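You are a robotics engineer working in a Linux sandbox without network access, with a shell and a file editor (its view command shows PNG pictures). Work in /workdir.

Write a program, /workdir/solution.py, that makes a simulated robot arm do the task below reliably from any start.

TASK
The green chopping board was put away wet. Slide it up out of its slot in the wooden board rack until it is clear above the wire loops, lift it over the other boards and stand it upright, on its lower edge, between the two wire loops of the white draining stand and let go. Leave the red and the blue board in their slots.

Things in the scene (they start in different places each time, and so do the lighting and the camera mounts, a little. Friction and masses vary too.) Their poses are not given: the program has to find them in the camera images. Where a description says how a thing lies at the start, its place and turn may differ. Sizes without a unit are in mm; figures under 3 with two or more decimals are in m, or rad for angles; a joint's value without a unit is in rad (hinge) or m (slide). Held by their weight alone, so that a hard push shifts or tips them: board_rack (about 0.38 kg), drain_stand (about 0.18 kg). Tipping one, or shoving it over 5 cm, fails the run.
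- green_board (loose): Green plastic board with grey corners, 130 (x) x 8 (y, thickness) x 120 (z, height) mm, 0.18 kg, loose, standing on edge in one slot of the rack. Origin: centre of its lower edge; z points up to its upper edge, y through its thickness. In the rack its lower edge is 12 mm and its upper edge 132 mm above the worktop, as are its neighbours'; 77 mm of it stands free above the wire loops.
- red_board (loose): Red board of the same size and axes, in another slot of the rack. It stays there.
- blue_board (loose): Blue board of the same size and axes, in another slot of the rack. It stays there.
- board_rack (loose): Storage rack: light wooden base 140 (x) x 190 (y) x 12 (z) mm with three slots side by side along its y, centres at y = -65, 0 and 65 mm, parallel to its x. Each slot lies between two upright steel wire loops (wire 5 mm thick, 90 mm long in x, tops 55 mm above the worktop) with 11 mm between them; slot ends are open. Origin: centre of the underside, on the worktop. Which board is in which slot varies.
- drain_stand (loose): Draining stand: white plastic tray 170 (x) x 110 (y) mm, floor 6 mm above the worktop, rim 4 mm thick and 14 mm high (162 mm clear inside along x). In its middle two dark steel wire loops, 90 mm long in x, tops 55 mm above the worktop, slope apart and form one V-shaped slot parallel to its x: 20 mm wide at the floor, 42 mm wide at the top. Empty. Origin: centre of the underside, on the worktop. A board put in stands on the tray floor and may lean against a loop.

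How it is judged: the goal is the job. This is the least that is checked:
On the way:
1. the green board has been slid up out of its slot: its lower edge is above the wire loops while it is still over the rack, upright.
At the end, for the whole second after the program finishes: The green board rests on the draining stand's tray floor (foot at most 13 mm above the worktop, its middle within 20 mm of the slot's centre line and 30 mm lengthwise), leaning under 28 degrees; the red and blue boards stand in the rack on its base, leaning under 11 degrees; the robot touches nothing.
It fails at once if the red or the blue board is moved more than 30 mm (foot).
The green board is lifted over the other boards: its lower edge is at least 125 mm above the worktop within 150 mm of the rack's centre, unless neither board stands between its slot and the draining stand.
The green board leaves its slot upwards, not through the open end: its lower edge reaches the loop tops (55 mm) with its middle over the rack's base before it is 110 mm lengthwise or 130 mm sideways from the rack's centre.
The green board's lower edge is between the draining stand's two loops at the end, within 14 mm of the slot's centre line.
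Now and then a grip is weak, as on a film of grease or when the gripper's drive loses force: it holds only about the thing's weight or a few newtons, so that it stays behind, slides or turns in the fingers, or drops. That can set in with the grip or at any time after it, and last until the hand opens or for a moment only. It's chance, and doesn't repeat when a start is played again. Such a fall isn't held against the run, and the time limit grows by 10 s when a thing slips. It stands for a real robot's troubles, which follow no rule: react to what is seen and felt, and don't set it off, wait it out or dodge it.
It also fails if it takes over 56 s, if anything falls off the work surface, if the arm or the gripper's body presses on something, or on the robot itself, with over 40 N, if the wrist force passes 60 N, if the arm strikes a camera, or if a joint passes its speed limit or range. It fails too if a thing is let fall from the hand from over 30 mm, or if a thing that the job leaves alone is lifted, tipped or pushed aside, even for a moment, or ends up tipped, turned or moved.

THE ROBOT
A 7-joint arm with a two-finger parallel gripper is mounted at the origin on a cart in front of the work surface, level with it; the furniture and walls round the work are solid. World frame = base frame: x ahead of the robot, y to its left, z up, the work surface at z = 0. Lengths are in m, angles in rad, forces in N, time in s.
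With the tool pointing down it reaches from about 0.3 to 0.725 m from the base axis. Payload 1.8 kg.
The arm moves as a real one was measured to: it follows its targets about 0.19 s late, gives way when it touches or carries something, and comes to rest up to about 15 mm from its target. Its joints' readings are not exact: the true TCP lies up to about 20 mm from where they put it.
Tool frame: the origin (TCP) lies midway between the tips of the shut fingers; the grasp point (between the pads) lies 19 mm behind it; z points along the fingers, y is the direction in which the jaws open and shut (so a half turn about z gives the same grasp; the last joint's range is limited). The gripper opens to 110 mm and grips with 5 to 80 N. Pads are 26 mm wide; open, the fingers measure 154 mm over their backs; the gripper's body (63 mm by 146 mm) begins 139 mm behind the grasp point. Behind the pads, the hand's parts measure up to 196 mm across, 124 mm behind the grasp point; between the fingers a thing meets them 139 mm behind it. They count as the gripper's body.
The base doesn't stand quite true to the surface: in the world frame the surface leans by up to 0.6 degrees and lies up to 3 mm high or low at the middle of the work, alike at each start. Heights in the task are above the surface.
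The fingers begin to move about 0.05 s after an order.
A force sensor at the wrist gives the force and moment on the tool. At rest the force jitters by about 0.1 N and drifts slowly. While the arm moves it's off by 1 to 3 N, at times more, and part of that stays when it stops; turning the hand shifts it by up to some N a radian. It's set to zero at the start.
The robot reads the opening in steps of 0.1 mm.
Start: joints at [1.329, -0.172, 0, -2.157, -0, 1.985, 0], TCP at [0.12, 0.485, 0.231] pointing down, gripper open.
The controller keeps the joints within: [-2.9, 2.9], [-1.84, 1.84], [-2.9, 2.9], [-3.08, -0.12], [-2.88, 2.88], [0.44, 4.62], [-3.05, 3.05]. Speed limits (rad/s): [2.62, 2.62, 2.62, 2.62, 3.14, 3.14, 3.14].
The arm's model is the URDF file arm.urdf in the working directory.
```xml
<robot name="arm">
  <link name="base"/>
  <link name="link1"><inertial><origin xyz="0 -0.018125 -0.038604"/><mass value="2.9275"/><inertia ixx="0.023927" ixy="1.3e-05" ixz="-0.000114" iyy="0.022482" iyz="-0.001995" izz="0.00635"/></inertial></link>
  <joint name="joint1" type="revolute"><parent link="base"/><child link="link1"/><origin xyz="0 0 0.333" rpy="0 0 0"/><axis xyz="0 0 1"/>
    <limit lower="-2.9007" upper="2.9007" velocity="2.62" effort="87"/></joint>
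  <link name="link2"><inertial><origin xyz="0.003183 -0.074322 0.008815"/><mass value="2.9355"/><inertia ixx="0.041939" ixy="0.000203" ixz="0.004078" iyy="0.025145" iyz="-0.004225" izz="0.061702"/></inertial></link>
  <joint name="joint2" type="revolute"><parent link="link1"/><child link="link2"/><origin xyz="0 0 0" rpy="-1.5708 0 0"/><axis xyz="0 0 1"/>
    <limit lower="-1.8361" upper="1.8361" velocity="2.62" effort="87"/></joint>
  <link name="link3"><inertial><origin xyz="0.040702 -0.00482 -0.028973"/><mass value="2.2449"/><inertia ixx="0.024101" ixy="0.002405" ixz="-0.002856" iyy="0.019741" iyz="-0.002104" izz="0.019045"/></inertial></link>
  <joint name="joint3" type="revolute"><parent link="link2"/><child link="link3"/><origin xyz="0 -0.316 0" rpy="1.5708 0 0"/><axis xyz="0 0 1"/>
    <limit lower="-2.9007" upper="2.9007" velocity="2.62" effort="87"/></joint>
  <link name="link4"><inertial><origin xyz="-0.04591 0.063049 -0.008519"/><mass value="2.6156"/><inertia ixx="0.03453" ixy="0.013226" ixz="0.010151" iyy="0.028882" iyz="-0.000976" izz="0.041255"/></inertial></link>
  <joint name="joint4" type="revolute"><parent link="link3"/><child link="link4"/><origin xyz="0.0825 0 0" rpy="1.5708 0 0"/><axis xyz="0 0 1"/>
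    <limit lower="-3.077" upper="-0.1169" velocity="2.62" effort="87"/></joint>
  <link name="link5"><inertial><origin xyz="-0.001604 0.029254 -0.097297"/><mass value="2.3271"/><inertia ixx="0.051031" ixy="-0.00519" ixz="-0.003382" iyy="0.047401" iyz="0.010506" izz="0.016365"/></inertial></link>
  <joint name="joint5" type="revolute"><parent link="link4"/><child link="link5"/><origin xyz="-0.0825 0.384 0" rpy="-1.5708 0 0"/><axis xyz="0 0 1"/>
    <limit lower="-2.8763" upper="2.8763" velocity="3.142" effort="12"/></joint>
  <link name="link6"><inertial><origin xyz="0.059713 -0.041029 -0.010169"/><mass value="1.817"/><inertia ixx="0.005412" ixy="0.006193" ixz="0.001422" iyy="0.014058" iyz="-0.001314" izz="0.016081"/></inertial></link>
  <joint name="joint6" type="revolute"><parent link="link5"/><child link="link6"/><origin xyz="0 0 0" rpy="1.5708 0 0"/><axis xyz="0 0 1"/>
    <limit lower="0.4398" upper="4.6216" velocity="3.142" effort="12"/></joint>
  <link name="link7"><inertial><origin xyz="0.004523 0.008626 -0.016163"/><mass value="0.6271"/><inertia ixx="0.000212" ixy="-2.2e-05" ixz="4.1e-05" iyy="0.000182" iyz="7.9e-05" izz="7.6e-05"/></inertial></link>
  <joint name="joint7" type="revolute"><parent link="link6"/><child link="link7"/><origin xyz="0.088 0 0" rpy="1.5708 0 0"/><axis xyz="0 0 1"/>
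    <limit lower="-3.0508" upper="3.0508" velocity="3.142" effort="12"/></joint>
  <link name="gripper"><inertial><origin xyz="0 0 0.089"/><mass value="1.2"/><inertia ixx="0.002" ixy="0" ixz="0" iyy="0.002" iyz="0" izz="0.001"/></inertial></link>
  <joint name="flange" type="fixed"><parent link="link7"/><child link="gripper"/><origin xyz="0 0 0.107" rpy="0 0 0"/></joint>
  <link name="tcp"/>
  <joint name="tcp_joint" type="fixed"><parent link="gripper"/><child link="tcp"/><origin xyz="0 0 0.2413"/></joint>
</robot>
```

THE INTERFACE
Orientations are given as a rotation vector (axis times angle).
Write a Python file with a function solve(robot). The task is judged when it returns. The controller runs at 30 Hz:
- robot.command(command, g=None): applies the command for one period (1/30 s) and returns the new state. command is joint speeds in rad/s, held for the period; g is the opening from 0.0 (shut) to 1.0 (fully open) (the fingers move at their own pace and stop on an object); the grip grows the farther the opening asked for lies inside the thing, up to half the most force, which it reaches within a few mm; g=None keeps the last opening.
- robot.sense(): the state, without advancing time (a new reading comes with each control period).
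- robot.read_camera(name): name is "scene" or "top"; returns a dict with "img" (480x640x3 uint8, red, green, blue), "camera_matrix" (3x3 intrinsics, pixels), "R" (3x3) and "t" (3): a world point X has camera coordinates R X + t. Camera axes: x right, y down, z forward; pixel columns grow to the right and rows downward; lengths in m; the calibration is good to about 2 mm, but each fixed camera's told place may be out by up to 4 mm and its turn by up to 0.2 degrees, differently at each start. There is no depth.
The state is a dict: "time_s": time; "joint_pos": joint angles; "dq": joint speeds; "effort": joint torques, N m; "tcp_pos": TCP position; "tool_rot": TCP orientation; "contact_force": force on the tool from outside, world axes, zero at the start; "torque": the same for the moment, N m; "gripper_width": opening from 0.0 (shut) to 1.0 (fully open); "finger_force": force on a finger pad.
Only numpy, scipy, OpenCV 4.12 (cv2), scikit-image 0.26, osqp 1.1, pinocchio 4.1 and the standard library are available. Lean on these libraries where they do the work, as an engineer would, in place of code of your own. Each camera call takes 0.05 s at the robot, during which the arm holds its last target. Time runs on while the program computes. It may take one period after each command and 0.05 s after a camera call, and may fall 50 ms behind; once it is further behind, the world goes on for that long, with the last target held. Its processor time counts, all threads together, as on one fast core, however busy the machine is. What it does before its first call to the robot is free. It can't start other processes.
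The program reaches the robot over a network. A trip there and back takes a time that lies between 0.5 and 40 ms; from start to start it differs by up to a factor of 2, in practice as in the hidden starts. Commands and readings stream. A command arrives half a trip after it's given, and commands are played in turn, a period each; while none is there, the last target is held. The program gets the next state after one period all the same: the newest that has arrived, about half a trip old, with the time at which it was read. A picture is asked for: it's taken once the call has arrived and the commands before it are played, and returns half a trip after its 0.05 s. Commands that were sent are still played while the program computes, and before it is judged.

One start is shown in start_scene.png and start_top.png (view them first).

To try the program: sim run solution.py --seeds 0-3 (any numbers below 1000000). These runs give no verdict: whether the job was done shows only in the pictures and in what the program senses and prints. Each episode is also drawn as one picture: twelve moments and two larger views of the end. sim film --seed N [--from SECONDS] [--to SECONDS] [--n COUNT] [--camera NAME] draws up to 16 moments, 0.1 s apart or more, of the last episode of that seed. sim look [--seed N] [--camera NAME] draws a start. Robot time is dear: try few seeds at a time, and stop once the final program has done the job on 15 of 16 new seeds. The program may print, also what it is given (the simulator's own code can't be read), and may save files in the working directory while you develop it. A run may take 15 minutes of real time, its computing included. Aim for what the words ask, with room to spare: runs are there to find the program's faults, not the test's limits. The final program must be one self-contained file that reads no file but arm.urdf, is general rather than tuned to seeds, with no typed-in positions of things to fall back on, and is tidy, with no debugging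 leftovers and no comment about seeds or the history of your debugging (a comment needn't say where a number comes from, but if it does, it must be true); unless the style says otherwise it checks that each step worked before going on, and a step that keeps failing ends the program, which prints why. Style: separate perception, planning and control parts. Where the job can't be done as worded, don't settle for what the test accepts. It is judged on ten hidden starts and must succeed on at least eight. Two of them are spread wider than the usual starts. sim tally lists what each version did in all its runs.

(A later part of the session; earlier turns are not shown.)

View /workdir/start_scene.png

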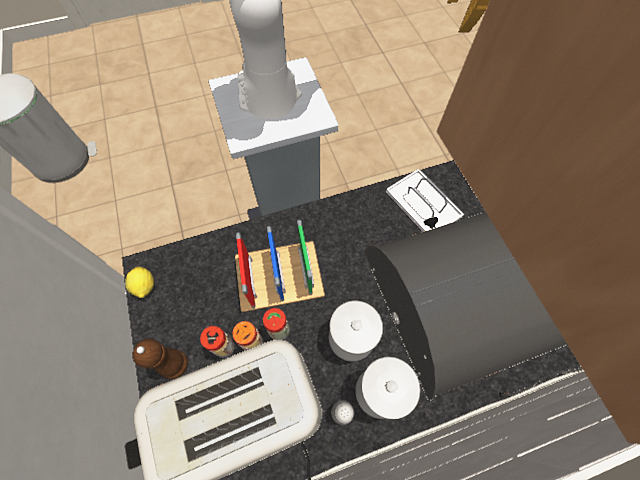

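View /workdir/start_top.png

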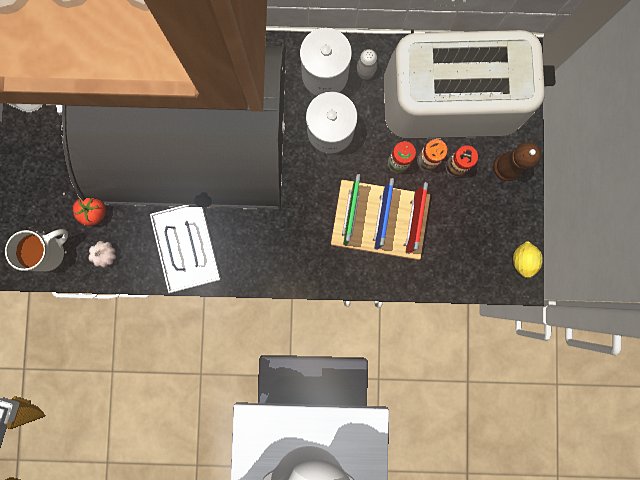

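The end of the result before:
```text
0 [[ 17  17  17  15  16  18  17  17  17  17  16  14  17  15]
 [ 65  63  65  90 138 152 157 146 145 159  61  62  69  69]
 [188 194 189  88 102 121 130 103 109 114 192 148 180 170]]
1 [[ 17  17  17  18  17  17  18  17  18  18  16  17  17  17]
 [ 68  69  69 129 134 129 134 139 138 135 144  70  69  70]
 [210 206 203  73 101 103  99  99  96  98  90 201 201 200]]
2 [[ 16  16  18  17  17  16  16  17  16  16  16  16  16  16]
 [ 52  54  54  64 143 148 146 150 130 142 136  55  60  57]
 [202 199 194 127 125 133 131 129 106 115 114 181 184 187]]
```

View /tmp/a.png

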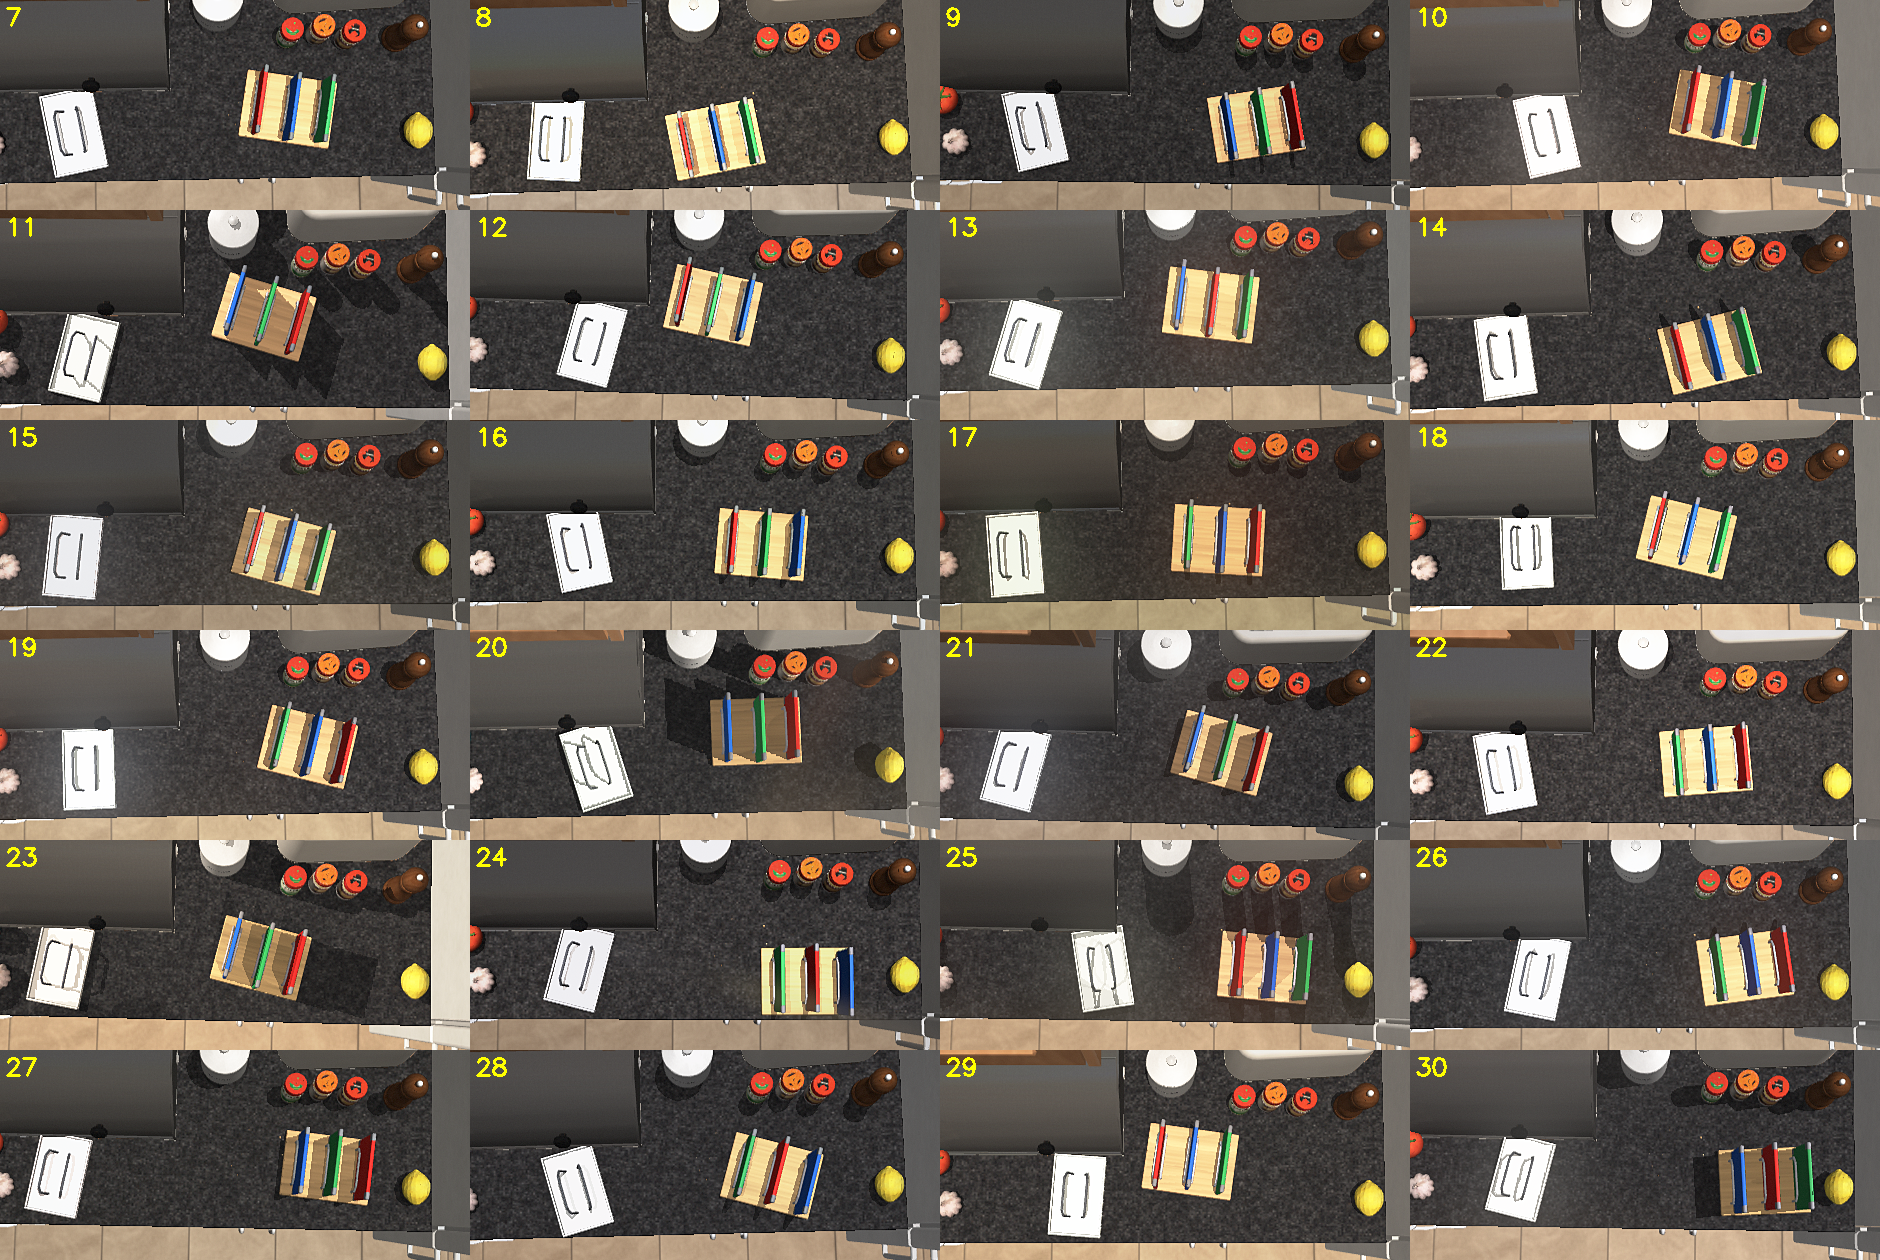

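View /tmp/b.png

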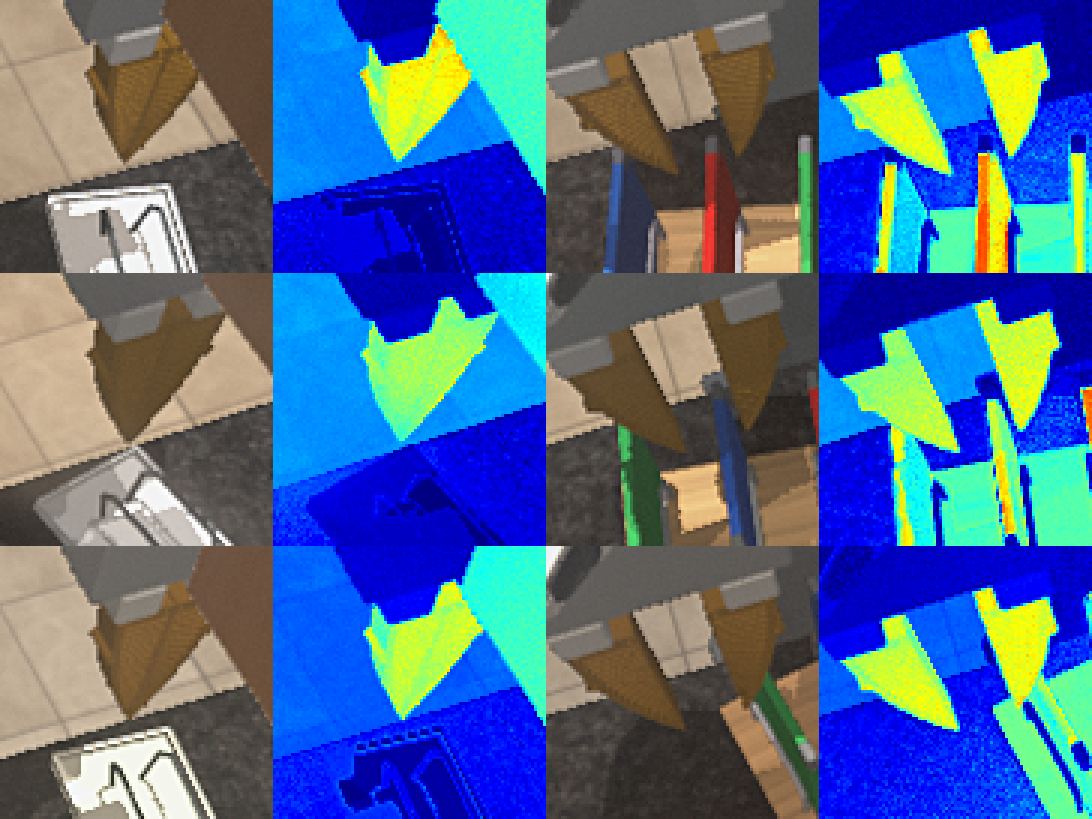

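```bash
cd /workdir; cat > solution.py <<'E'
"""Take the green chopping board out of its rack and stand it in the draining stand.

Perception fits the outlines of the known shapes to the two camera pictures, planning turns the
poses found into hand poses, control moves the arm through them, and Job checks every step.
Lengths are in m, angles in rad, and poses are pinocchio SE3 in the world frame.
"""
from collections import deque
from itertools import product

import cv2
import numpy as np
import pinocchio as pin
from scipy import ndimage
from scipy.optimize import least_squares
from skimage.measure import find_contours

cv2.setNumThreads(1)

BOARD_LENGTH, BOARD_THICKNESS, BOARD_HEIGHT = 0.130, 0.008, 0.120
GREY_CORNER = 0.013
RACK_FLOOR = 0.012
TRAY_LENGTH, TRAY_WIDTH, TRAY_RIM, TRAY_FLOOR = 0.170, 0.110, 0.014, 0.006
LOOP_TOP = 0.055
FULL_OPENING = 0.110
GRASP_POINT = np.array([0.0, 0.0, -0.019])
UP = np.array([0.0, 0.0, 1.0])


class StepFailed(Exception):
    """A step did not work, but the hand is empty and the job can be tried again."""


class JobFailed(Exception):
    """The job cannot go on."""


# ------------------------------------------------------------------------------------ geometry

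def make_pose(position, yaw=0.0, pitch=0.0, roll=0.0):
    return pin.SE3(pin.rpy.rpyToMatrix(roll, pitch, yaw), np.array(position, float))


def shifted(pose, offset):
    return pin.SE3(pose.rotation, pose.translation + offset)


def nudged(pose, change):
    """The pose moved by change[:3] and turned by change[3:], both in its own axes."""
    return pose * pin.SE3(pin.exp3(change[3:]), change[:3])


def transform(pose, points):
    return points @ pose.rotation.T + pose.translation


def yaw_of(pose):
    """Heading of the x axis, modulo a half turn."""
    return (np.arctan2(pose.rotation[1, 0], pose.rotation[0, 0]) + np.pi / 2) % np.pi - np.pi / 2


def lean_of(pose):
    return np.arccos(np.clip(pose.rotation[2, 2], -1, 1))


def mirrored(*points):
    """The points with their mirror images in x and y."""
    return np.array([[a * x, b * y, z] for x, y, z in points for a in (-1, 1) for b in (-1, 1)])


BOARD_CENTRE = UP * BOARD_HEIGHT / 2
BOARD_GREEN = mirrored((BOARD_LENGTH / 2, BOARD_THICKNESS / 2, 0.0),
                       (BOARD_LENGTH / 2, BOARD_THICKNESS / 2, BOARD_HEIGHT - GREY_CORNER),
                       (BOARD_LENGTH / 2 - GREY_CORNER, BOARD_THICKNESS / 2, BOARD_HEIGHT))
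TRAY_CORNERS = mirrored((TRAY_LENGTH / 2, TRAY_WIDTH / 2, TRAY_RIM))
TRAY_WIRES = mirrored(*np.linspace((0.003, 0.0235, 0.0525), (0.030, 0.0235, 0.0525), 6),
                      *np.linspace((0.045, 0.0135, 0.010), (0.045, 0.020, 0.038), 4))
# Sections of a finger: distance behind the tip, half width, thickness.
FINGER_SECTIONS = ((0.0, 0.010, 0.0005), (0.02, 0.0105, 0.0108), (0.04, 0.011, 0.0195),
                   (0.06, 0.0115, 0.026), (0.08, 0.012, 0.032), (0.115, 0.013, 0.040))


def finger_shapes(opening):
    """Corner points of the two wedge-shaped fingers in the tool frame."""
    return [np.array([[x, side * (opening / 2 + y), -behind]
                      for behind, half, thickness in FINGER_SECTIONS
                      for x in (-half, half) for y in (0.0, thickness)]) for side in (-1, 1)]


# ---------------------------------------------------------------------------------- perception

class Picture:
    """An image with the pose and intrinsics of the camera that took it."""

    def __init__(self, image, intrinsics, pose):
        self.image, self.intrinsics, self.pose = image, intrinsics, pose

    def corrected(self, change):
        return Picture(self.image, self.intrinsics, nudged(self.pose, change))

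    def project(self, points):
        pixels = (points - self.pose.translation) @ self.pose.rotation @ self.intrinsics.T
        return pixels[..., :2] / pixels[..., 2:]

    def rays(self, pixels):
        pixels = np.atleast_2d(pixels)
        pixels = np.c_[pixels, np.ones(len(pixels))]
        return pixels @ np.linalg.inv(self.intrinsics).T @ self.pose.rotation.T

    def at_height(self, pixels, height):
        rays, eye = self.rays(pixels), self.pose.translation
        return eye + rays * (height - eye[2]) / rays[:, 2:]

    def silhouette(self, *shapes):
        """Mask of convex shapes, each given by its corner points."""
        mask = np.zeros(self.image.shape[:2], np.uint8)
        for shape in shapes:
            hull = cv2.convexHull(np.round(self.project(shape) * 16).astype(np.int32))
            cv2.fillConvexPoly(mask, hull, 1, shift=4)
        return mask > 0

    def saturation(self, lowest_hue, highest_hue):
        """Saturation where the hue is in the range, and zero elsewhere."""
        hue, saturation, value = cv2.split(cv2.cvtColor(self.image, cv2.COLOR_RGB2HSV))
        return saturation * ((hue >= lowest_hue) & (hue <= highest_hue) & (value > 30)) * 1.0

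    def green(self):
        red, green, blue = cv2.split(self.image.astype(np.float32))
        return green - np.maximum(red, blue) > np.maximum(10, 0.15 * green)

    def whiteness(self):
        red, green, blue = cv2.split(self.image.astype(np.float32))
        low = np.minimum(np.minimum(red, green), blue)
        high = np.maximum(np.maximum(red, green), blue)
        return low - 1.5 * (high - low)


def grown(mask, pixels):
    return cv2.dilate(mask.astype(np.uint8), np.ones((2 * pixels + 1,) * 2, np.uint8)) > 0


def blobs(mask, least_area):
    """Outer contours of the mask's regions, with thin cracks closed, largest first."""
    closed = cv2.morphologyEx(mask.astype(np.uint8), cv2.MORPH_CLOSE, np.ones((3, 3), np.uint8))
    contours, _ = cv2.findContours(closed, cv2.RETR_EXTERNAL, cv2.CHAIN_APPROX_SIMPLE)
    return sorted((c for c in contours if cv2.contourArea(c) >= least_area),
                  key=cv2.contourArea, reverse=True)


def filled(contours, picture):
    return cv2.drawContours(np.zeros(picture.image.shape[:2], np.uint8), contours, -1, 1, -1) > 0


def outline(mask):
    """Points (column, row) along the border of a mask."""
    return np.vstack(find_contours(mask, 0.5) + [np.zeros((0, 2))])[:, ::-1]


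def distance_outside(points, corners):
    """Signed distance of image points from the convex hull of the corners, positive outside."""
    hull = corners[cv2.convexHull(corners.astype(np.float32), returnPoints=False)[:, 0]]
    edges = np.roll(hull, -1, axis=0) - hull
    normals = edges[:, ::-1] * (1, -1) / np.linalg.norm(edges, axis=1, keepdims=True)
    return (points @ normals.T - (hull * normals).sum(axis=1)).max(axis=1)


def softened(distances, tolerance):
    """Cauchy residuals, so that the borders of shadows and of things in front count little."""
    return 0.6 * tolerance * np.sign(distances) * np.sqrt(np.log1p((distances / tolerance) ** 2))


def outline_misfit(picture, points, shape, tolerance):
    return softened(distance_outside(points, picture.project(shape)), tolerance)


def fit(misfit, spread, tolerances=(3.0, 0.8)):
    """Most likely parameters, given misfit(parameters, tolerance) and their spread about zero."""
    spread = np.asarray(spread, float)
    scaled = np.zeros(len(spread))
    for tolerance in tolerances:
        scaled = least_squares(lambda u: np.r_[misfit(u * spread, tolerance), u], scaled,
                               x_scale="jac", ftol=1e-4, max_nfev=25).x
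    return scaled * spread


def spot_stand(top):
    """Rough pose of the white rectangle that has the tray's size."""
    whiteness, best, least_error = top.whiteness(), None, 0.45
    for level in range(80, 230, 20):
        for contour in blobs(whiteness > level, 1500):
            points = top.at_height(contour[:, 0], TRAY_RIM)[:, :2].astype(np.float32)
            centre, (a, b), degrees = cv2.minAreaRect(points)
            error = (abs(max(a, b) / TRAY_LENGTH - 1) + abs(min(a, b) / TRAY_WIDTH - 1)
                     + 1 - cv2.contourArea(points) / (a * b))
            if error < least_error:
                least_error = error
                best = make_pose((*centre, 0.0), np.radians(degrees + 90 * (a < b)))
    if best is None:
        raise JobFailed("the draining stand is not to be seen")
    return best


class StandView:
    """The tray's outline and its dark wires in one picture, near a rough pose."""

    def __init__(self, picture, stand):
        self.picture = picture
        whiteness, rim = picture.whiteness(), transform(stand, TRAY_CORNERS)
        inside = picture.silhouette(rim)
        bright = np.percentile(whiteness[inside], 75)
        dark = np.median(whiteness[grown(inside, 12) & ~grown(inside, 6)])
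        brightness = np.clip((whiteness - dark) / max(bright - dark, 1.0), 0, 1)
        self.points = outline(filled(blobs((brightness > 0.45) & grown(inside, 9), 50), picture))
        self.brightness = cv2.GaussianBlur(brightness.astype(float), (0, 0), 1.2)

    def misfit(self, stand, camera_change, tolerance):
        picture = self.picture.corrected(camera_change)
        wires = picture.project(transform(stand, TRAY_WIRES))
        rim = outline_misfit(picture, self.points, transform(stand, TRAY_CORNERS), tolerance)
        return np.r_[0.7 * rim, 3 * ndimage.map_coordinates(self.brightness, wires.T[::-1], order=1)]


class Perception:
    """Finds the stand, the green board and the fingers."""

    CAMERAS = ("scene", "top")

    def __init__(self, robot):
        self.robot = robot
        self.camera_change = {name: np.zeros(6) for name in self.CAMERAS}
        self.other_green, self.other_ochre = {}, {}

    def picture(self, name):
        shot = self.robot.read_camera(name)
        pose = pin.SE3(np.array(shot["R"], float), np.array(shot["t"], float)).inverse()
        picture = Picture(np.ascontiguousarray(shot["img"]), np.array(shot["camera_matrix"]), pose)
        return picture.corrected(self.camera_change[name])

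    def survey(self):
        """Poses of the racked board and the stand; also makes the two cameras agree on them."""
        pictures = [self.picture(name) for name in self.CAMERAS]
        for name, picture in zip(self.CAMERAS, pictures):
            green = picture.green()
            board_area = grown(filled(blobs(green, 40)[:1], picture), 6)
            self.other_green[name] = grown(green & ~board_area, 1)
            self.other_ochre[name] = picture.saturation(11, 27)
        masks = [self.board_mask(*view) for view in zip(self.CAMERAS, pictures)]
        rough = self.fit_free_board(pictures, masks)
        board = make_pose((*transform(rough, BOARD_CENTRE)[:2], RACK_FLOOR), yaw_of(rough))
        stand = spot_stand(pictures[1])
        views = [(p, outline(mask), StandView(p, stand)) for p, mask in zip(pictures, masks)]

        def misfit(parameters, tolerance):
            board_change, stand_change, *camera_changes = parameters.reshape(4, 6)
            shape, parts = transform(nudged(board, board_change), BOARD_GREEN), []
            for (picture, points, tray), change in zip(views, camera_changes):
                parts += [outline_misfit(picture.corrected(change), points, shape, tolerance),
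                          tray.misfit(nudged(stand, stand_change), change, tolerance)]
            return np.concatenate(parts)

        spread = ([0.02, 0.02, 0.002, 0.03, 0.005, 0.1] + [0.02, 0.02, 0.002, 0.004, 0.004, 0.1]
                  + ([0.002] * 3 + [0.002] * 3) * 2)
        board_change, stand_change, *camera_changes = fit(misfit, spread).reshape(4, 6)
        self.camera_change = dict(zip(self.CAMERAS, camera_changes))
        return nudged(board, board_change), nudged(stand, stand_change)

    def look_again(self, stand):
        """Poses of the board, wherever it now is, and of the stand, with the arm out of the way."""
        pictures = [self.picture(name) for name in self.CAMERAS]
        masks = [self.board_mask(*view) for view in zip(self.CAMERAS, pictures)]
        trays = [StandView(picture, stand) for picture in pictures]

        def misfit(change, tolerance):
            rim = transform(nudged(stand, change), TRAY_CORNERS)
            return np.concatenate([outline_misfit(t.picture, t.points, rim, tolerance) for t in trays])

        change = fit(misfit, [0.01, 0.01, 0.0, 0.0, 0.0, 0.1])
        return self.fit_free_board(pictures, masks), nudged(stand, change)

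    def board_mask(self, name, picture):
        return filled(blobs(picture.green() & ~self.other_green[name], 15), picture)

    @staticmethod
    def fit_free_board(pictures, masks):
        """Pose of the board from its masks in both pictures, with no guess to start from."""
        if min(mask.sum() for mask in masks) < 60:
            raise JobFailed("the green board is not to be seen in both cameras")
        outlines = [outline(mask) for mask in masks]
        eyes = [picture.pose.translation for picture in pictures]
        a, b = (p.rays(np.argwhere(m).mean(axis=0)[::-1])[0] for p, m in zip(pictures, masks))
        along = np.linalg.lstsq(np.c_[a, -b], eyes[1] - eyes[0], rcond=None)[0]
        centre = (eyes[0] + along[0] * a + eyes[1] + along[1] * b) / 2

        def misfit(pose, tolerance):
            shape = transform(pose, BOARD_GREEN - BOARD_CENTRE)
            return np.concatenate([outline_misfit(picture, points, shape, tolerance)
                                   for picture, points in zip(pictures, outlines)])

        def refined(pose):
            return nudged(pose, fit(lambda change, tolerance: misfit(nudged(pose, change), tolerance),
                                    [0.02] * 3 + [0.2] * 3))

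        angles = np.radians(np.arange(-90, 90, 15))
        guesses = sorted((make_pose(centre, yaw, roll=roll) for yaw, roll in product(angles, angles)),
                         key=lambda pose: np.sum(misfit(pose, 5.0) ** 2))
        best = min(map(refined, guesses[:3]), key=lambda pose: np.sum(misfit(pose, 1.0) ** 2))
        if np.mean(np.abs(misfit(best, 1.0)) < softened(2.0, 1.0)) < 0.5:
            raise JobFailed("the green area in the pictures does not match the board")
        return best * make_pose(-BOARD_CENTRE)

    def held_board(self, hand, expected):
        """Pose of the board in the fingers, in which it may have slid down or turned."""
        picture = self.picture("scene")
        points = outline(self.board_mask("scene", picture))
        for finger in finger_shapes(BOARD_THICKNESS):
            points = points[distance_outside(points, picture.project(transform(hand, finger))) > 1.5]
        if len(points) < 40:
            return None
        pivot = pin.SE3(expected.rotation, transform(hand, GRASP_POINT))
        from_pivot = pivot.inverse() * expected
        spread = np.array([0.0015, 0.0015, 0.02, 0.015, 0.2, 0.015])

        def distances(change):
            shape = transform(nudged(pivot, change) * from_pivot, BOARD_GREEN)
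            return distance_outside(points, picture.project(shape))

        slips = [np.array([0, 0, -drop, 0, turn, 0]) for drop, turn
                 in product(np.arange(-0.02, 0.06, 0.01), np.linspace(-0.75, 0.75, 11))]
        slip = min(slips, key=lambda s: np.sum(np.r_[softened(distances(s), 2.0), s / spread] ** 2))
        slip = slip + fit(lambda change, tolerance: softened(distances(slip + change), tolerance),
                          spread, (2.0, 0.8))
        if np.mean(np.abs(distances(slip)) < 1.5) < 0.4:
            return None
        return nudged(pivot, slip) * from_pivot

    def fingers(self, name, hand, opening):
        """A picture and the pixel at which it shows the grasp point, or None if that is unclear."""
        picture, reach = self.picture(name), 22
        shapes = [transform(hand, finger) for finger in finger_shapes(opening)]
        expected = picture.silhouette(*shapes)
        ochre = picture.saturation(11, 27)
        new = (ochre > self.other_ochre[name] + 20) & (ochre > 70) & grown(expected, reach)
        if (new & expected).sum() < 40:
            return None
        mask = filled(blobs(new & (ochre > 0.72 * np.median(ochre[new & expected])), 30), picture)

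        x, y, width, height = cv2.boundingRect(expected.astype(np.uint8))
        window = np.pad(mask, reach)[y:y + height + 2 * reach, x:x + width + 2 * reach]
        template = expected[y:y + height, x:x + width]
        scores = cv2.matchTemplate(np.float32(window), np.float32(template), cv2.TM_SQDIFF)
        shift = np.array(cv2.minMaxLoc(scores)[2], float) - reach

        # Only the front part of the fingers is a plain wedge and in full view.
        tip, back = picture.project(transform(hand, np.array([[0, 0, 0], [0, 0, -0.065]]))) + shift
        points = outline(mask)
        points = points[(points - back) @ (tip - back) > 0]
        corners = [picture.project(shape) for shape in shapes]

        def distances(offset):
            return np.min([distance_outside(points - offset, c) for c in corners], axis=0)

        if len(points) < 30:
            return None
        shift = shift + fit(lambda change, tolerance: softened(distances(shift + change), tolerance),
                            [5.0, 5.0])
        if np.mean(np.abs(distances(shift)) < 1.5) < 0.6:
            return None
        return picture, picture.project(transform(hand, GRASP_POINT)) + shift


# ------------------------------------------------------------------------------------ planning

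GRIP_DEPTH = 0.058           # of the fingertips below the board's upper edge
APPROACH_OPENING = 0.036     # leaves about equal room to the green board and to its neighbours
RELEASE_OPENING = 0.070
TRAVEL_HEIGHT = 0.190        # of the empty fingertips, and of the carried board's lower edge
TRIAL_LIFT = 0.025           # leaves the board between the wires of its slot
WRIST_LIMIT_X = 0.52         # keeps the wrist away from the wall cabinet
VIEW_TILT = 0.45             # brings the fingers out from under the wrist for the top camera


def hand_pose(position, yaw, tilt=0.0):
    """Hand pointing down, its jaws across the heading and its wrist leaning back by the tilt."""
    return make_pose(position, yaw, -tilt, np.pi)


def at_level(pose, height):
    return shifted(pose, UP * (height - pose.translation[2]))


def plan_showing(thing):
    """Hand pose near a thing in which both cameras see the fingers."""
    bearing = np.arctan2(thing.translation[1], thing.translation[0])
    position = 0.52 * np.array([np.cos(bearing), np.sin(bearing), 0.0]) + UP * TRAVEL_HEIGHT
    return hand_pose(position, bearing, VIEW_TILT)


def straightened(board):
    """The board as the closing fingers will set it: upright, unless it leans on something."""
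    if lean_of(board) > np.radians(7):
        return board
    return make_pose(transform(board, BOARD_CENTRE) - BOARD_CENTRE, yaw_of(board))


def plan_grasp(board):
    """Hand poses just above the middle of the board's upper edge, and round it."""
    tilt = np.clip((board.translation[0] - WRIST_LIMIT_X) / 0.3, 0.0, 0.25)
    yaw = 0.0 if board.rotation[0, 0] > 0 else np.pi
    return [board * hand_pose(UP * (BOARD_HEIGHT + z), yaw, tilt) for z in (0.03, -GRIP_DEPTH)]


def plan_set_down(stand, board_in_hand):
    """Hand pose that stands the held board on the tray floor in the middle of the slot."""
    yaw = yaw_of(stand)
    board_up = board_in_hand.rotation[:, 2]
    tilt = np.clip(np.arctan2(board_up[0], -board_up[2]), -0.15, 0.35)
    hand = hand_pose(np.zeros(3), yaw, tilt)
    board = hand * board_in_hand
    foot = np.r_[board.translation[:2], transform(board, BOARD_GREEN)[:, 2].min()]
    return shifted(hand, transform(stand, UP * TRAY_FLOOR) - foot)


def over_slot(set_down):
    return shifted(set_down, UP * (LOOP_TOP - TRAY_FLOOR + 0.025))


def plan_carry(hand, board_in_hand, goal):
    """Legs (pose, start time, duration): straight up, towards the robot, across, and down."""
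    top = shifted(hand, UP * (TRAVEL_HEIGHT - (hand * board_in_hand).translation[2]))
    across = at_level(goal, top.translation[2])
    way = across.translation - top.translation
    duration = 0.9 + 1.6 * np.linalg.norm(way)
    return [(top, 0.0, 1.1), (shifted(top, way * (1, 0, 0)), 0.95, 0.7 * duration),
            (across, 0.95, duration), (goal, 0.7 + duration, 0.9)]


def stands_in_slot(board, stand, margin=0.0):
    along, across, height = stand.actInv(board.translation)
    return (abs(along) < 0.02 and abs(across) < 0.009 + margin
            and abs(height - TRAY_FLOOR) < 0.006 + margin and lean_of(board) < np.radians(28))


def can_be_grasped(board):
    """Whether the board stands on an edge within reach; lying flat it is wider than the jaws."""
    return lean_of(board) < np.radians(35) and 0.35 < np.hypot(*board.translation[:2]) < 0.72


# ------------------------------------------------------------------------------------- control

RATE = 30


class Kinematics:
    """The arm's model, corrected by where the cameras have seen the fingers."""

    def __init__(self):
        self.model = pin.buildModelFromUrdf("arm.urdf")
        self.data = self.model.createData()
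        self.tcp, self.flange = self.model.getFrameId("tcp"), self.model.getFrameId("gripper")
        self.errors = np.zeros(10)     # of the seven joint readings and of the base's position
        self.sightings = []

    def forward(self, joints, errors=None):
        errors = self.errors if errors is None else errors
        pin.framesForwardKinematics(self.model, self.data, joints + errors[:7])
        return shifted(self.data.oMf[self.tcp], errors[7:])

    def jacobian(self, joints, frame):
        return pin.computeFrameJacobian(self.model, self.data, joints, frame, pin.LOCAL_WORLD_ALIGNED)

    def inverse(self, goal, joints):
        """The joint angles nearest to the given ones that put the hand at the goal."""
        for _ in range(3):
            pose = self.forward(joints)
            error = np.r_[goal.translation - pose.translation,
                          pin.log3(goal.rotation @ pose.rotation.T)]
            jacobian = self.jacobian(joints, self.tcp)
            joints = joints + jacobian.T @ np.linalg.solve(
                jacobian @ jacobian.T + 1e-4 * np.eye(6), error)
        return np.clip(joints, self.model.lowerPositionLimit + 0.08,
                       self.model.upperPositionLimit - 0.08)

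    def add_sighting(self, joints, picture, pixel):
        self.sightings.append((joints, picture, pixel))

        def misfit(errors, pixel_noise):
            return np.concatenate([
                view.project(transform(self.forward(q, errors), GRASP_POINT)) - seen
                for q, view, seen in self.sightings]) / pixel_noise

        self.errors = fit(misfit, [0.008] * 7 + [0.003] * 3, (0.5,))


class Arm:
    """Smooth hand motions, with an outer loop against the soft, sticky joints."""

    JOINT_STIFFNESS = np.array([40.0, 30.0, 50.0, 25.0, 35.0, 25.0, 10.0])
    FLANGE_STIFFNESS = np.array([400.0] * 3 + [15.0] * 3)
    FRICTION = np.array([0.44, 0.48, 0.36, 0.76, 0.40, 0.46, 0.30])
    TOP_SPEED = 1.8
    FORCE_LIMIT = 20.0

    def __init__(self, robot, kinematics):
        self.robot, self.kinematics = robot, kinematics
        self.state = robot.sense()
        self.reference = deque([self.joints] * 4, maxlen=4)    # planned angles, newest last
        self.expected = self.joints                            # the reference after the arm's lag
        self.target = self.joints                              # what the robot was last told
        self.integral, self.direction = np.zeros(7), np.zeros(7)
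        self.forces = deque([np.zeros(3)], maxlen=3)
        self.asked_opening = FULL_OPENING

    @property
    def joints(self):
        return np.array(self.state["joint_pos"])

    @property
    def pose(self):
        return self.kinematics.forward(self.joints)

    @property
    def goal(self):
        return self.kinematics.forward(self.reference[-1])

    @property
    def opening(self):
        return self.state["gripper_width"] * FULL_OPENING

    @property
    def force(self):
        return np.mean(self.forces, axis=0)

    def step(self, joints):
        """Track the joint angles for one period."""
        motion = joints - self.reference[-1]
        self.reference.append(joints)
        self.expected = self.expected + 0.27 * (self.reference[0] - self.expected)
        error = self.expected - self.joints
        self.direction = np.clip(self.direction + motion / 0.001 + 200 * error / RATE, -1, 1)
        self.integral = np.clip(self.integral + 3 * np.clip(error, -0.005, 0.005) / RATE, -0.04, 0.04)
        jacobian = self.kinematics.jacobian(joints, self.kinematics.flange)
        stiffness = np.diag(self.JOINT_STIFFNESS) + jacobian.T * self.FLANGE_STIFFNESS @ jacobian
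        target = (joints + 0.8 * error + self.integral
                  + np.linalg.solve(stiffness, self.direction * self.FRICTION))
        self.send(np.clip((target - self.target) * RATE, -self.TOP_SPEED, self.TOP_SPEED))

    def send(self, speeds):
        self.target = self.target + speeds / RATE
        self.state = self.robot.command(speeds, self.asked_opening / FULL_OPENING)
        self.forces.append(np.array(self.state["contact_force"]))

    def halt(self):
        """Stay where the arm is now, and stop pressing towards the old goal."""
        self.reference.extend([self.joints] * 4)
        self.expected = self.joints
        self.direction = np.zeros(7)
        for _ in range(8):
            self.step(self.reference[-1])

    def follow(self, legs, settle=0.4, until=None):
        """Add up minimum-jerk legs (pose, start time, duration). True if until() cut them short."""
        origin, force = self.goal, self.force
        poses = [origin] + [leg[0] for leg in legs]
        end = max(start + duration for _, start, duration in legs) + settle
        for time in np.arange(1, np.ceil(end * RATE) + 1) / RATE:
            position, rotation = origin.translation, origin.rotation
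            for before, (after, start, duration) in zip(poses, legs):
                u = min(max((time - start) / duration, 0.0), 1.0)
                share = u ** 3 * (10 - 15 * u + 6 * u ** 2)
                position = position + share * (after.translation - before.translation)
                rotation = pin.exp3(share * pin.log3(after.rotation @ before.rotation.T)) @ rotation
            self.step(self.kinematics.inverse(pin.SE3(rotation, position), self.reference[-1]))
            if until is not None and until():
                self.halt()
                return True
            if np.linalg.norm(self.force) > np.linalg.norm(force) + self.FORCE_LIMIT:
                self.halt()
                raise JobFailed("the hand ran into something")
        return False

    def move(self, pose, duration=None, settle=0.4, until=None):
        if duration is None:
            way = self.goal.actInv(pose)
            duration = 0.4 + max(2.0 * np.sqrt(np.linalg.norm(way.translation)),
                                 1.3 * np.linalg.norm(pin.log3(way.rotation)))
        return self.follow([(pose, 0.0, duration)], settle, until)

    def set_opening(self, opening, duration, settle=0.0):
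        """Move the fingers gradually, while the arm is left free to give way."""
        ramp = np.linspace(self.opening, opening, int(duration * RATE) + 1)[1:]
        for self.asked_opening in [*ramp] + [opening] * int(settle * RATE):
            self.send(np.zeros(7))

    def pushed_up(self, newtons):
        """A test for whether the upward force on the hand has grown by so much from now on."""
        before = self.force[2]
        return lambda: self.force[2] - before > newtons


# ------------------------------------------------------------------------------------- the job

class Job:
    ATTEMPTS = 3

    def __init__(self, robot):
        self.kinematics = Kinematics()
        self.arm = Arm(robot, self.kinematics)
        self.perception = Perception(robot)
        self.home = self.arm.pose

    def run(self):
        board, stand = self.perception.survey()
        self.calibrate(board, stand)
        for _ in range(self.ATTEMPTS):
            try:
                board_in_hand = self.pick(straightened(board))
                self.carry(board_in_hand, stand)
                self.set_down(board_in_hand, stand)
            except StepFailed as failure:
                print(f"Step failed: {failure}.")
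            self.withdraw()
            board, stand = self.perception.look_again(stand)
            if stands_in_slot(board, stand, margin=0.002):
                return
            if not can_be_grasped(board):
                raise JobFailed("the green board has fallen and lies where the jaws cannot take it")
        raise JobFailed(f"the green board is not in the stand after {self.ATTEMPTS} attempts")

    def sight_fingers(self, cameras):
        """Correct the arm's model from new pictures; True if all of them showed the fingers."""
        seen = [self.perception.fingers(name, self.arm.pose, self.arm.opening) for name in cameras]
        for sighting in filter(None, seen):
            self.kinematics.add_sighting(self.arm.joints, *sighting)
        return all(seen)

    def calibrate(self, board, stand):
        """Show the shut fingers to the cameras at both ends of the way the board will go."""
        self.arm.asked_opening = 0.0
        above_stand = hand_pose(stand.translation + UP * 0.13, yaw_of(stand))
        seen_by_both = False
        for pose, cameras in ((above_stand, ("scene",)), (plan_showing(stand), Perception.CAMERAS),
                              (plan_showing(board), Perception.CAMERAS)):
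            self.travel(pose)
            seen_by_both |= self.sight_fingers(cameras) and len(cameras) == 2
        if not seen_by_both:
            raise JobFailed("the fingers are not to be seen in both cameras")

    def travel(self, pose):
        """Bring the empty hand to rest at the pose, passing above everything on the worktop."""
        above = at_level(pose, max(TRAVEL_HEIGHT, pose.translation[2]))
        way = self.arm.goal.actInv(above)
        duration = 0.7 + max(2.5 * np.linalg.norm(way.translation),
                             0.9 * np.linalg.norm(pin.log3(way.rotation)))
        self.arm.follow([(above, 0.0, duration), (pose, duration - 0.5, 0.8)], settle=0.4)
        self.arm.set_opening(self.arm.asked_opening, 0.0, settle=0.15)

    def hand_is_empty(self):
        return self.arm.opening < BOARD_THICKNESS / 2

    def pick(self, board):
        """Grip the board and see that it comes along; returns its pose in the hand."""
        arm = self.arm
        above, grasp = plan_grasp(board)
        arm.asked_opening = APPROACH_OPENING
        self.travel(above)
        self.sight_fingers(("scene",))
        arm.move(above, 0.4)
        if arm.move(grasp, 1.5, until=arm.pushed_up(5.0)):
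            raise StepFailed("the fingers met something on their way down")
        arm.set_opening(0.0, 0.7, settle=0.25)
        if abs(arm.opening - BOARD_THICKNESS) > BOARD_THICKNESS / 2:
            arm.set_opening(APPROACH_OPENING, 0.4)
            raise StepFailed("the fingers did not close on the board")

        board_in_hand = grasp.actInv(board)
        arm.move(shifted(grasp, UP * TRIAL_LIFT), 0.6, settle=0.3)
        expected = arm.pose * board_in_hand
        seen = self.perception.held_board(arm.pose, expected)
        if seen is None or expected.translation[2] - seen.translation[2] > 0.008:
            arm.move(grasp, 0.7, until=arm.pushed_up(5.0))
            arm.set_opening(APPROACH_OPENING, 0.4)
            raise StepFailed("the board did not rise with the hand")
        return board_in_hand

    def carry(self, board_in_hand, stand):
        goal = over_slot(plan_set_down(stand, board_in_hand))
        blocked = self.arm.pushed_up(6.0)
        self.arm.follow(plan_carry(self.arm.goal, board_in_hand, goal),
                        until=lambda: self.hand_is_empty() or blocked())

    def check_hold(self, board_in_hand):
        """The board's pose in the hand as it is now."""
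        if self.hand_is_empty():
            raise StepFailed("the board slipped out of the fingers")
        hand = self.arm.pose
        seen = self.perception.held_board(hand, hand * board_in_hand)
        return board_in_hand if seen is None else hand.actInv(seen)

    def set_down(self, board_in_hand, stand):
        """Lower the board into the slot until the tray bears it, and let go."""
        arm = self.arm
        for _ in range(self.ATTEMPTS):
            board_in_hand = self.check_hold(board_in_hand)
            down = plan_set_down(stand, board_in_hand)
            touched = arm.pushed_up(3.5)
            arm.follow([(over_slot(down), 0.0, 0.5), (shifted(down, UP * 0.010), 0.3, 1.0),
                        (shifted(down, UP * -0.010), 1.0, 1.4)],
                       until=lambda: self.hand_is_empty() or touched())
            board_in_hand = self.check_hold(board_in_hand)
            if stands_in_slot(arm.pose * board_in_hand, stand):
                arm.set_opening(2 * BOARD_THICKNESS, 0.5)
                arm.set_opening(RELEASE_OPENING, 0.6, settle=0.1)
                return
            print("The board did not reach the tray floor; lifting it to try again.")
            clear = over_slot(plan_set_down(stand, board_in_hand))
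            arm.move(at_level(arm.goal, clear.translation[2]))
        raise JobFailed("the board does not go down into the stand's slot")

    def withdraw(self):
        """Raise the hand clear of the boards and take it out of the cameras' view of the work."""
        height = max(TRAVEL_HEIGHT, self.arm.goal.translation[2])
        self.arm.move(at_level(self.arm.goal, height), settle=0.0)
        self.arm.move(self.home, settle=0.2)


def solve(robot):
    try:
        Job(robot).run()
        print("Done: the green board stands in the draining stand.")
    except JobFailed as failure:
        print(f"Stopped: {failure}.")
E
sed -i '/^    np.set_print/,$d' cap.py; echo "    print(k)" >> cap.py
for s in 11 13 17 20 23 25 30; do sim run cap.py --seeds $s >/dev/null; mv data/start_*.pkl data/s$s.pkl; done
cat > /tmp/t1.py <<'E'
import sys;sys.path.insert(0,'.')
import pickle,glob,time
from solution import *
np.set_printoptions(precision=1,suppress=True,linewidth=200)
class R:
    def __init__(s,d):s.d=d
    def read_camera(s,n):return s.d[n]
def tile(p,shape,pts=None):
    im=cv2.resize(p.image,None,fx=3,fy=3,interpolation=0);c=p.project(shape)*3+1
    cv2.polylines(im,[cv2.convexHull(np.round(c).astype(np.int32))],True,(255,0,255))
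    if pts is not None:
        for x in p.project(pts)*3+1:cv2.circle(im,tuple(np.round(x).astype(int)),1,(255,0,0),-1)
    return cv2.getRectSubPix(im,(221,281),tuple(np.round(c.mean(0))))
ps=lambda T:np.r_[T.translation*1e3,np.degrees(pin.rpy.matrixToRpy(T.rotation))]
if __name__=='__main__':
  rows=[]
  for f in sorted(glob.glob('data/s*.pkl')):
    d,_=pickle.load(open(f,'rb'));P=Perception(R(d));t=time.process_time();b,s=P.survey();t=time.process_time()-t
    b2,s2=P.look_again(s)
    print(f,round(t,2),ps(b),ps(s),'again',ps(b.actInv(b2)),ps(s.actInv(s2))[[0,1,5]],*[v*1e3 for v in P.camera_change.values()])
    r=[]
    for n in P.CAMERAS:
        p=P.picture(n);r+=[tile(p,transform(b,BOARD_GREEN)),tile(p,transform(s,TRAY_CORNERS),transform(s,TRAY_WIRES))]
    rows.append(np.hstack(r))
  cv2.imwrite('/tmp/b.png',np.vstack([np.hstack(rows[i:i+2]) for i in range(1,11,2)])[...,::-1])
E
OMP_NUM_THREADS=1 python3 /tmp/t1.py
```

View /tmp/b.png

```text
data/s0.pkl 0.28 [ 511.5 -129.3   12.7   -0.8   -0.   -16.4] [484.2 288.1   1.   -0.    0.    7.6] again [ 0.6  0.5  9.3 -0.1 -2.5  0.2] [-0.7 -0.   0.2] [ 0.2  2.7  1.5 -2.3  0.  -0.3] [-0.4  1.4 -1.1 -1.9 -0.3  0.4]
data/s1.pkl 0.23 [ 523.3 -254.3   11.7   -0.3   -0.    15.4] [469.6 153.9  -0.9   0.    0.  176.8] again [-0.7  0.4  0.1  0.3  0.8 -0.4] [-0.   0.2  0.1] [ 1.  -1.3  0.3  1.   0.4 -0. ] [ 1.4 -0.8 -0.9  0.9  1.3  0.3]
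data/s11.pkl 0.22 [552.  -94.1  12.4  -0.4  -0.  -16.1] [462.9 281.3  -0.4  -0.   -0.  167.2] again [-0.8  0.3 14.3 -0.1  1.3 -0. ] [ 0.  -0.1  0.1] [ 0.2  0.4  0.7 -0.4 -0.5 -0.2] [ 0.1  0.2 -0.7 -0.3 -0.3  0.5]
data/s13.pkl 0.24 [ 529.7 -169.7   12.7   -1.    -0.    -8. ] [466.9 284.9   0.4  -0.1  -0.1 162.5] again [ 0.7  0.6 11.1 -0.1 -2.6  0.2] [ 0.2 -0.   0.2] [-0.1  1.1  0.1 -1.1 -0.2  0.1] [-0.4  0.9  0.4 -1.2 -0.3  0. ]
data/s17.pkl 0.23 [489.4 -56.2  11.8   0.2   0.   -4.6] [465.1 300.9  -0.8  -0.   -0.    3.8] again [-0.9  0.  -0.5  0.   1.5  0. ] [-0.2 -0.1  0. ] [ 0.3 -0.2 -0.4  0.1 -0.4  0.4] [ 0.3  0.  -0.6  0.  -0.7  0. ]
data/s2.pkl 0.26 [ 481.1 -257.9   12.9   -1.8   -0.   -13.5] [479.  261.6  -0.8  -0.    0.  164.6] again [ 0.5  0.2  4.3 -0.3 -0.6 -0. ] [ 0.6 -0.   0.1] [-0.3  1.  -1.8 -0.7 -0.2 -0.4] [-0.8  1.7  1.1 -2.3 -1.1  0.3]
data/s20.pkl 0.31 [ 540.4 -164.5   11.6   -0.9    0.     0.5] [474.3 176.6   0.8  -0.1   0.   16.7] again [-1.2 -0.1  0.9 -0.   2.9 -0.1] [-0.8 -0.8 -0.2] [-0.5  0.3  0.2 -0.4 -0.3  0.2] [-0.5 -0.3  0.1  0.3 -1.5 -0.2]
data/s23.pkl 0.25 [ 498.9 -110.7   12.2   -0.3   -0.   -13.4] [477.5 313.3  -0.8  -0.1   0.  170.2] again [ 0.6  0.2  7.2 -0.1 -2.   0.1] [ 0.4 -0.2  0.1] [-0.1  1.2 -0.6 -1.  -0.3  0.4] [-0.6  1.  -0.5 -1.3 -1.  -0.2]
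data/s25.pkl 0.27 [ 477.2 -308.4   14.    -1.9   -0.    -3.8] [472.8 102.1  -2.5  -0.   -0.    9.8] again [ 0.5  0.9  8.3 -0.4  0.1 -0.3] [ 0.2 -0.2  0. ] [ 0.3  1.   0.4 -0.2  0.1 -1.7] [ 0.   0.6 -1.4 -0.8 -0.2  1.5]
data/s3.pkl 0.27 [ 526.5 -219.2   12.6   -1.2   -0.     2.9] [466.8 221.1  -1.   -0.   -0.  168.2] again [ 0.   0.3  5.4 -0.1 -0.6  0.1] [0.6 0.  0.1] [-0.2 -0.3 -1.4  0.  -0.8  0.3] [-0.3  0.2  1.  -0.2 -1.5  0.1]
data/s30.pkl 0.33 [ 477.5 -350.4   13.    -1.3   -0.     4. ] [475.3 233.8  -0.6   0.   -0.  166.4] again [ 1.2  0.5  4.5 -0.3 -0.9  0. ] [ 0.2  1.1 -0.1] [-1.3  0.2  2.2  0.  -1.3 -2.1] [-1.  -1.3 -1.6  2.1 -1.3  2. ]
data/s4.pkl 0.28 [ 545.  -118.6   12.4   -0.7   -0.   -13.9] [474.4 257.4  -0.3   0.   -0.  168.6] again [ 0.8  0.   1.8 -0.  -3.3  0.1] [ 0.4  0.1 -0.1] [ 0.7  0.9  1.4 -0.9  0.2 -0.3] [ 0.6  0.2 -1.6 -0.4  0.4  0.4]
data/s5.pkl 0.27 [ 504.5 -198.7   12.9   -1.5   -0.    -6.5] [467.3 215.2  -0.5  -0.   -0.1 164.1] again [ 3.6  0.6  8.2 -0.2 -2.6  0.1] [0.3 0.1 0.1] [ 0.5  0.3  1.2 -0.5  0.  -0.4] [ 0.5 -0.2 -0.8  0.4  0.2  0.6]
```

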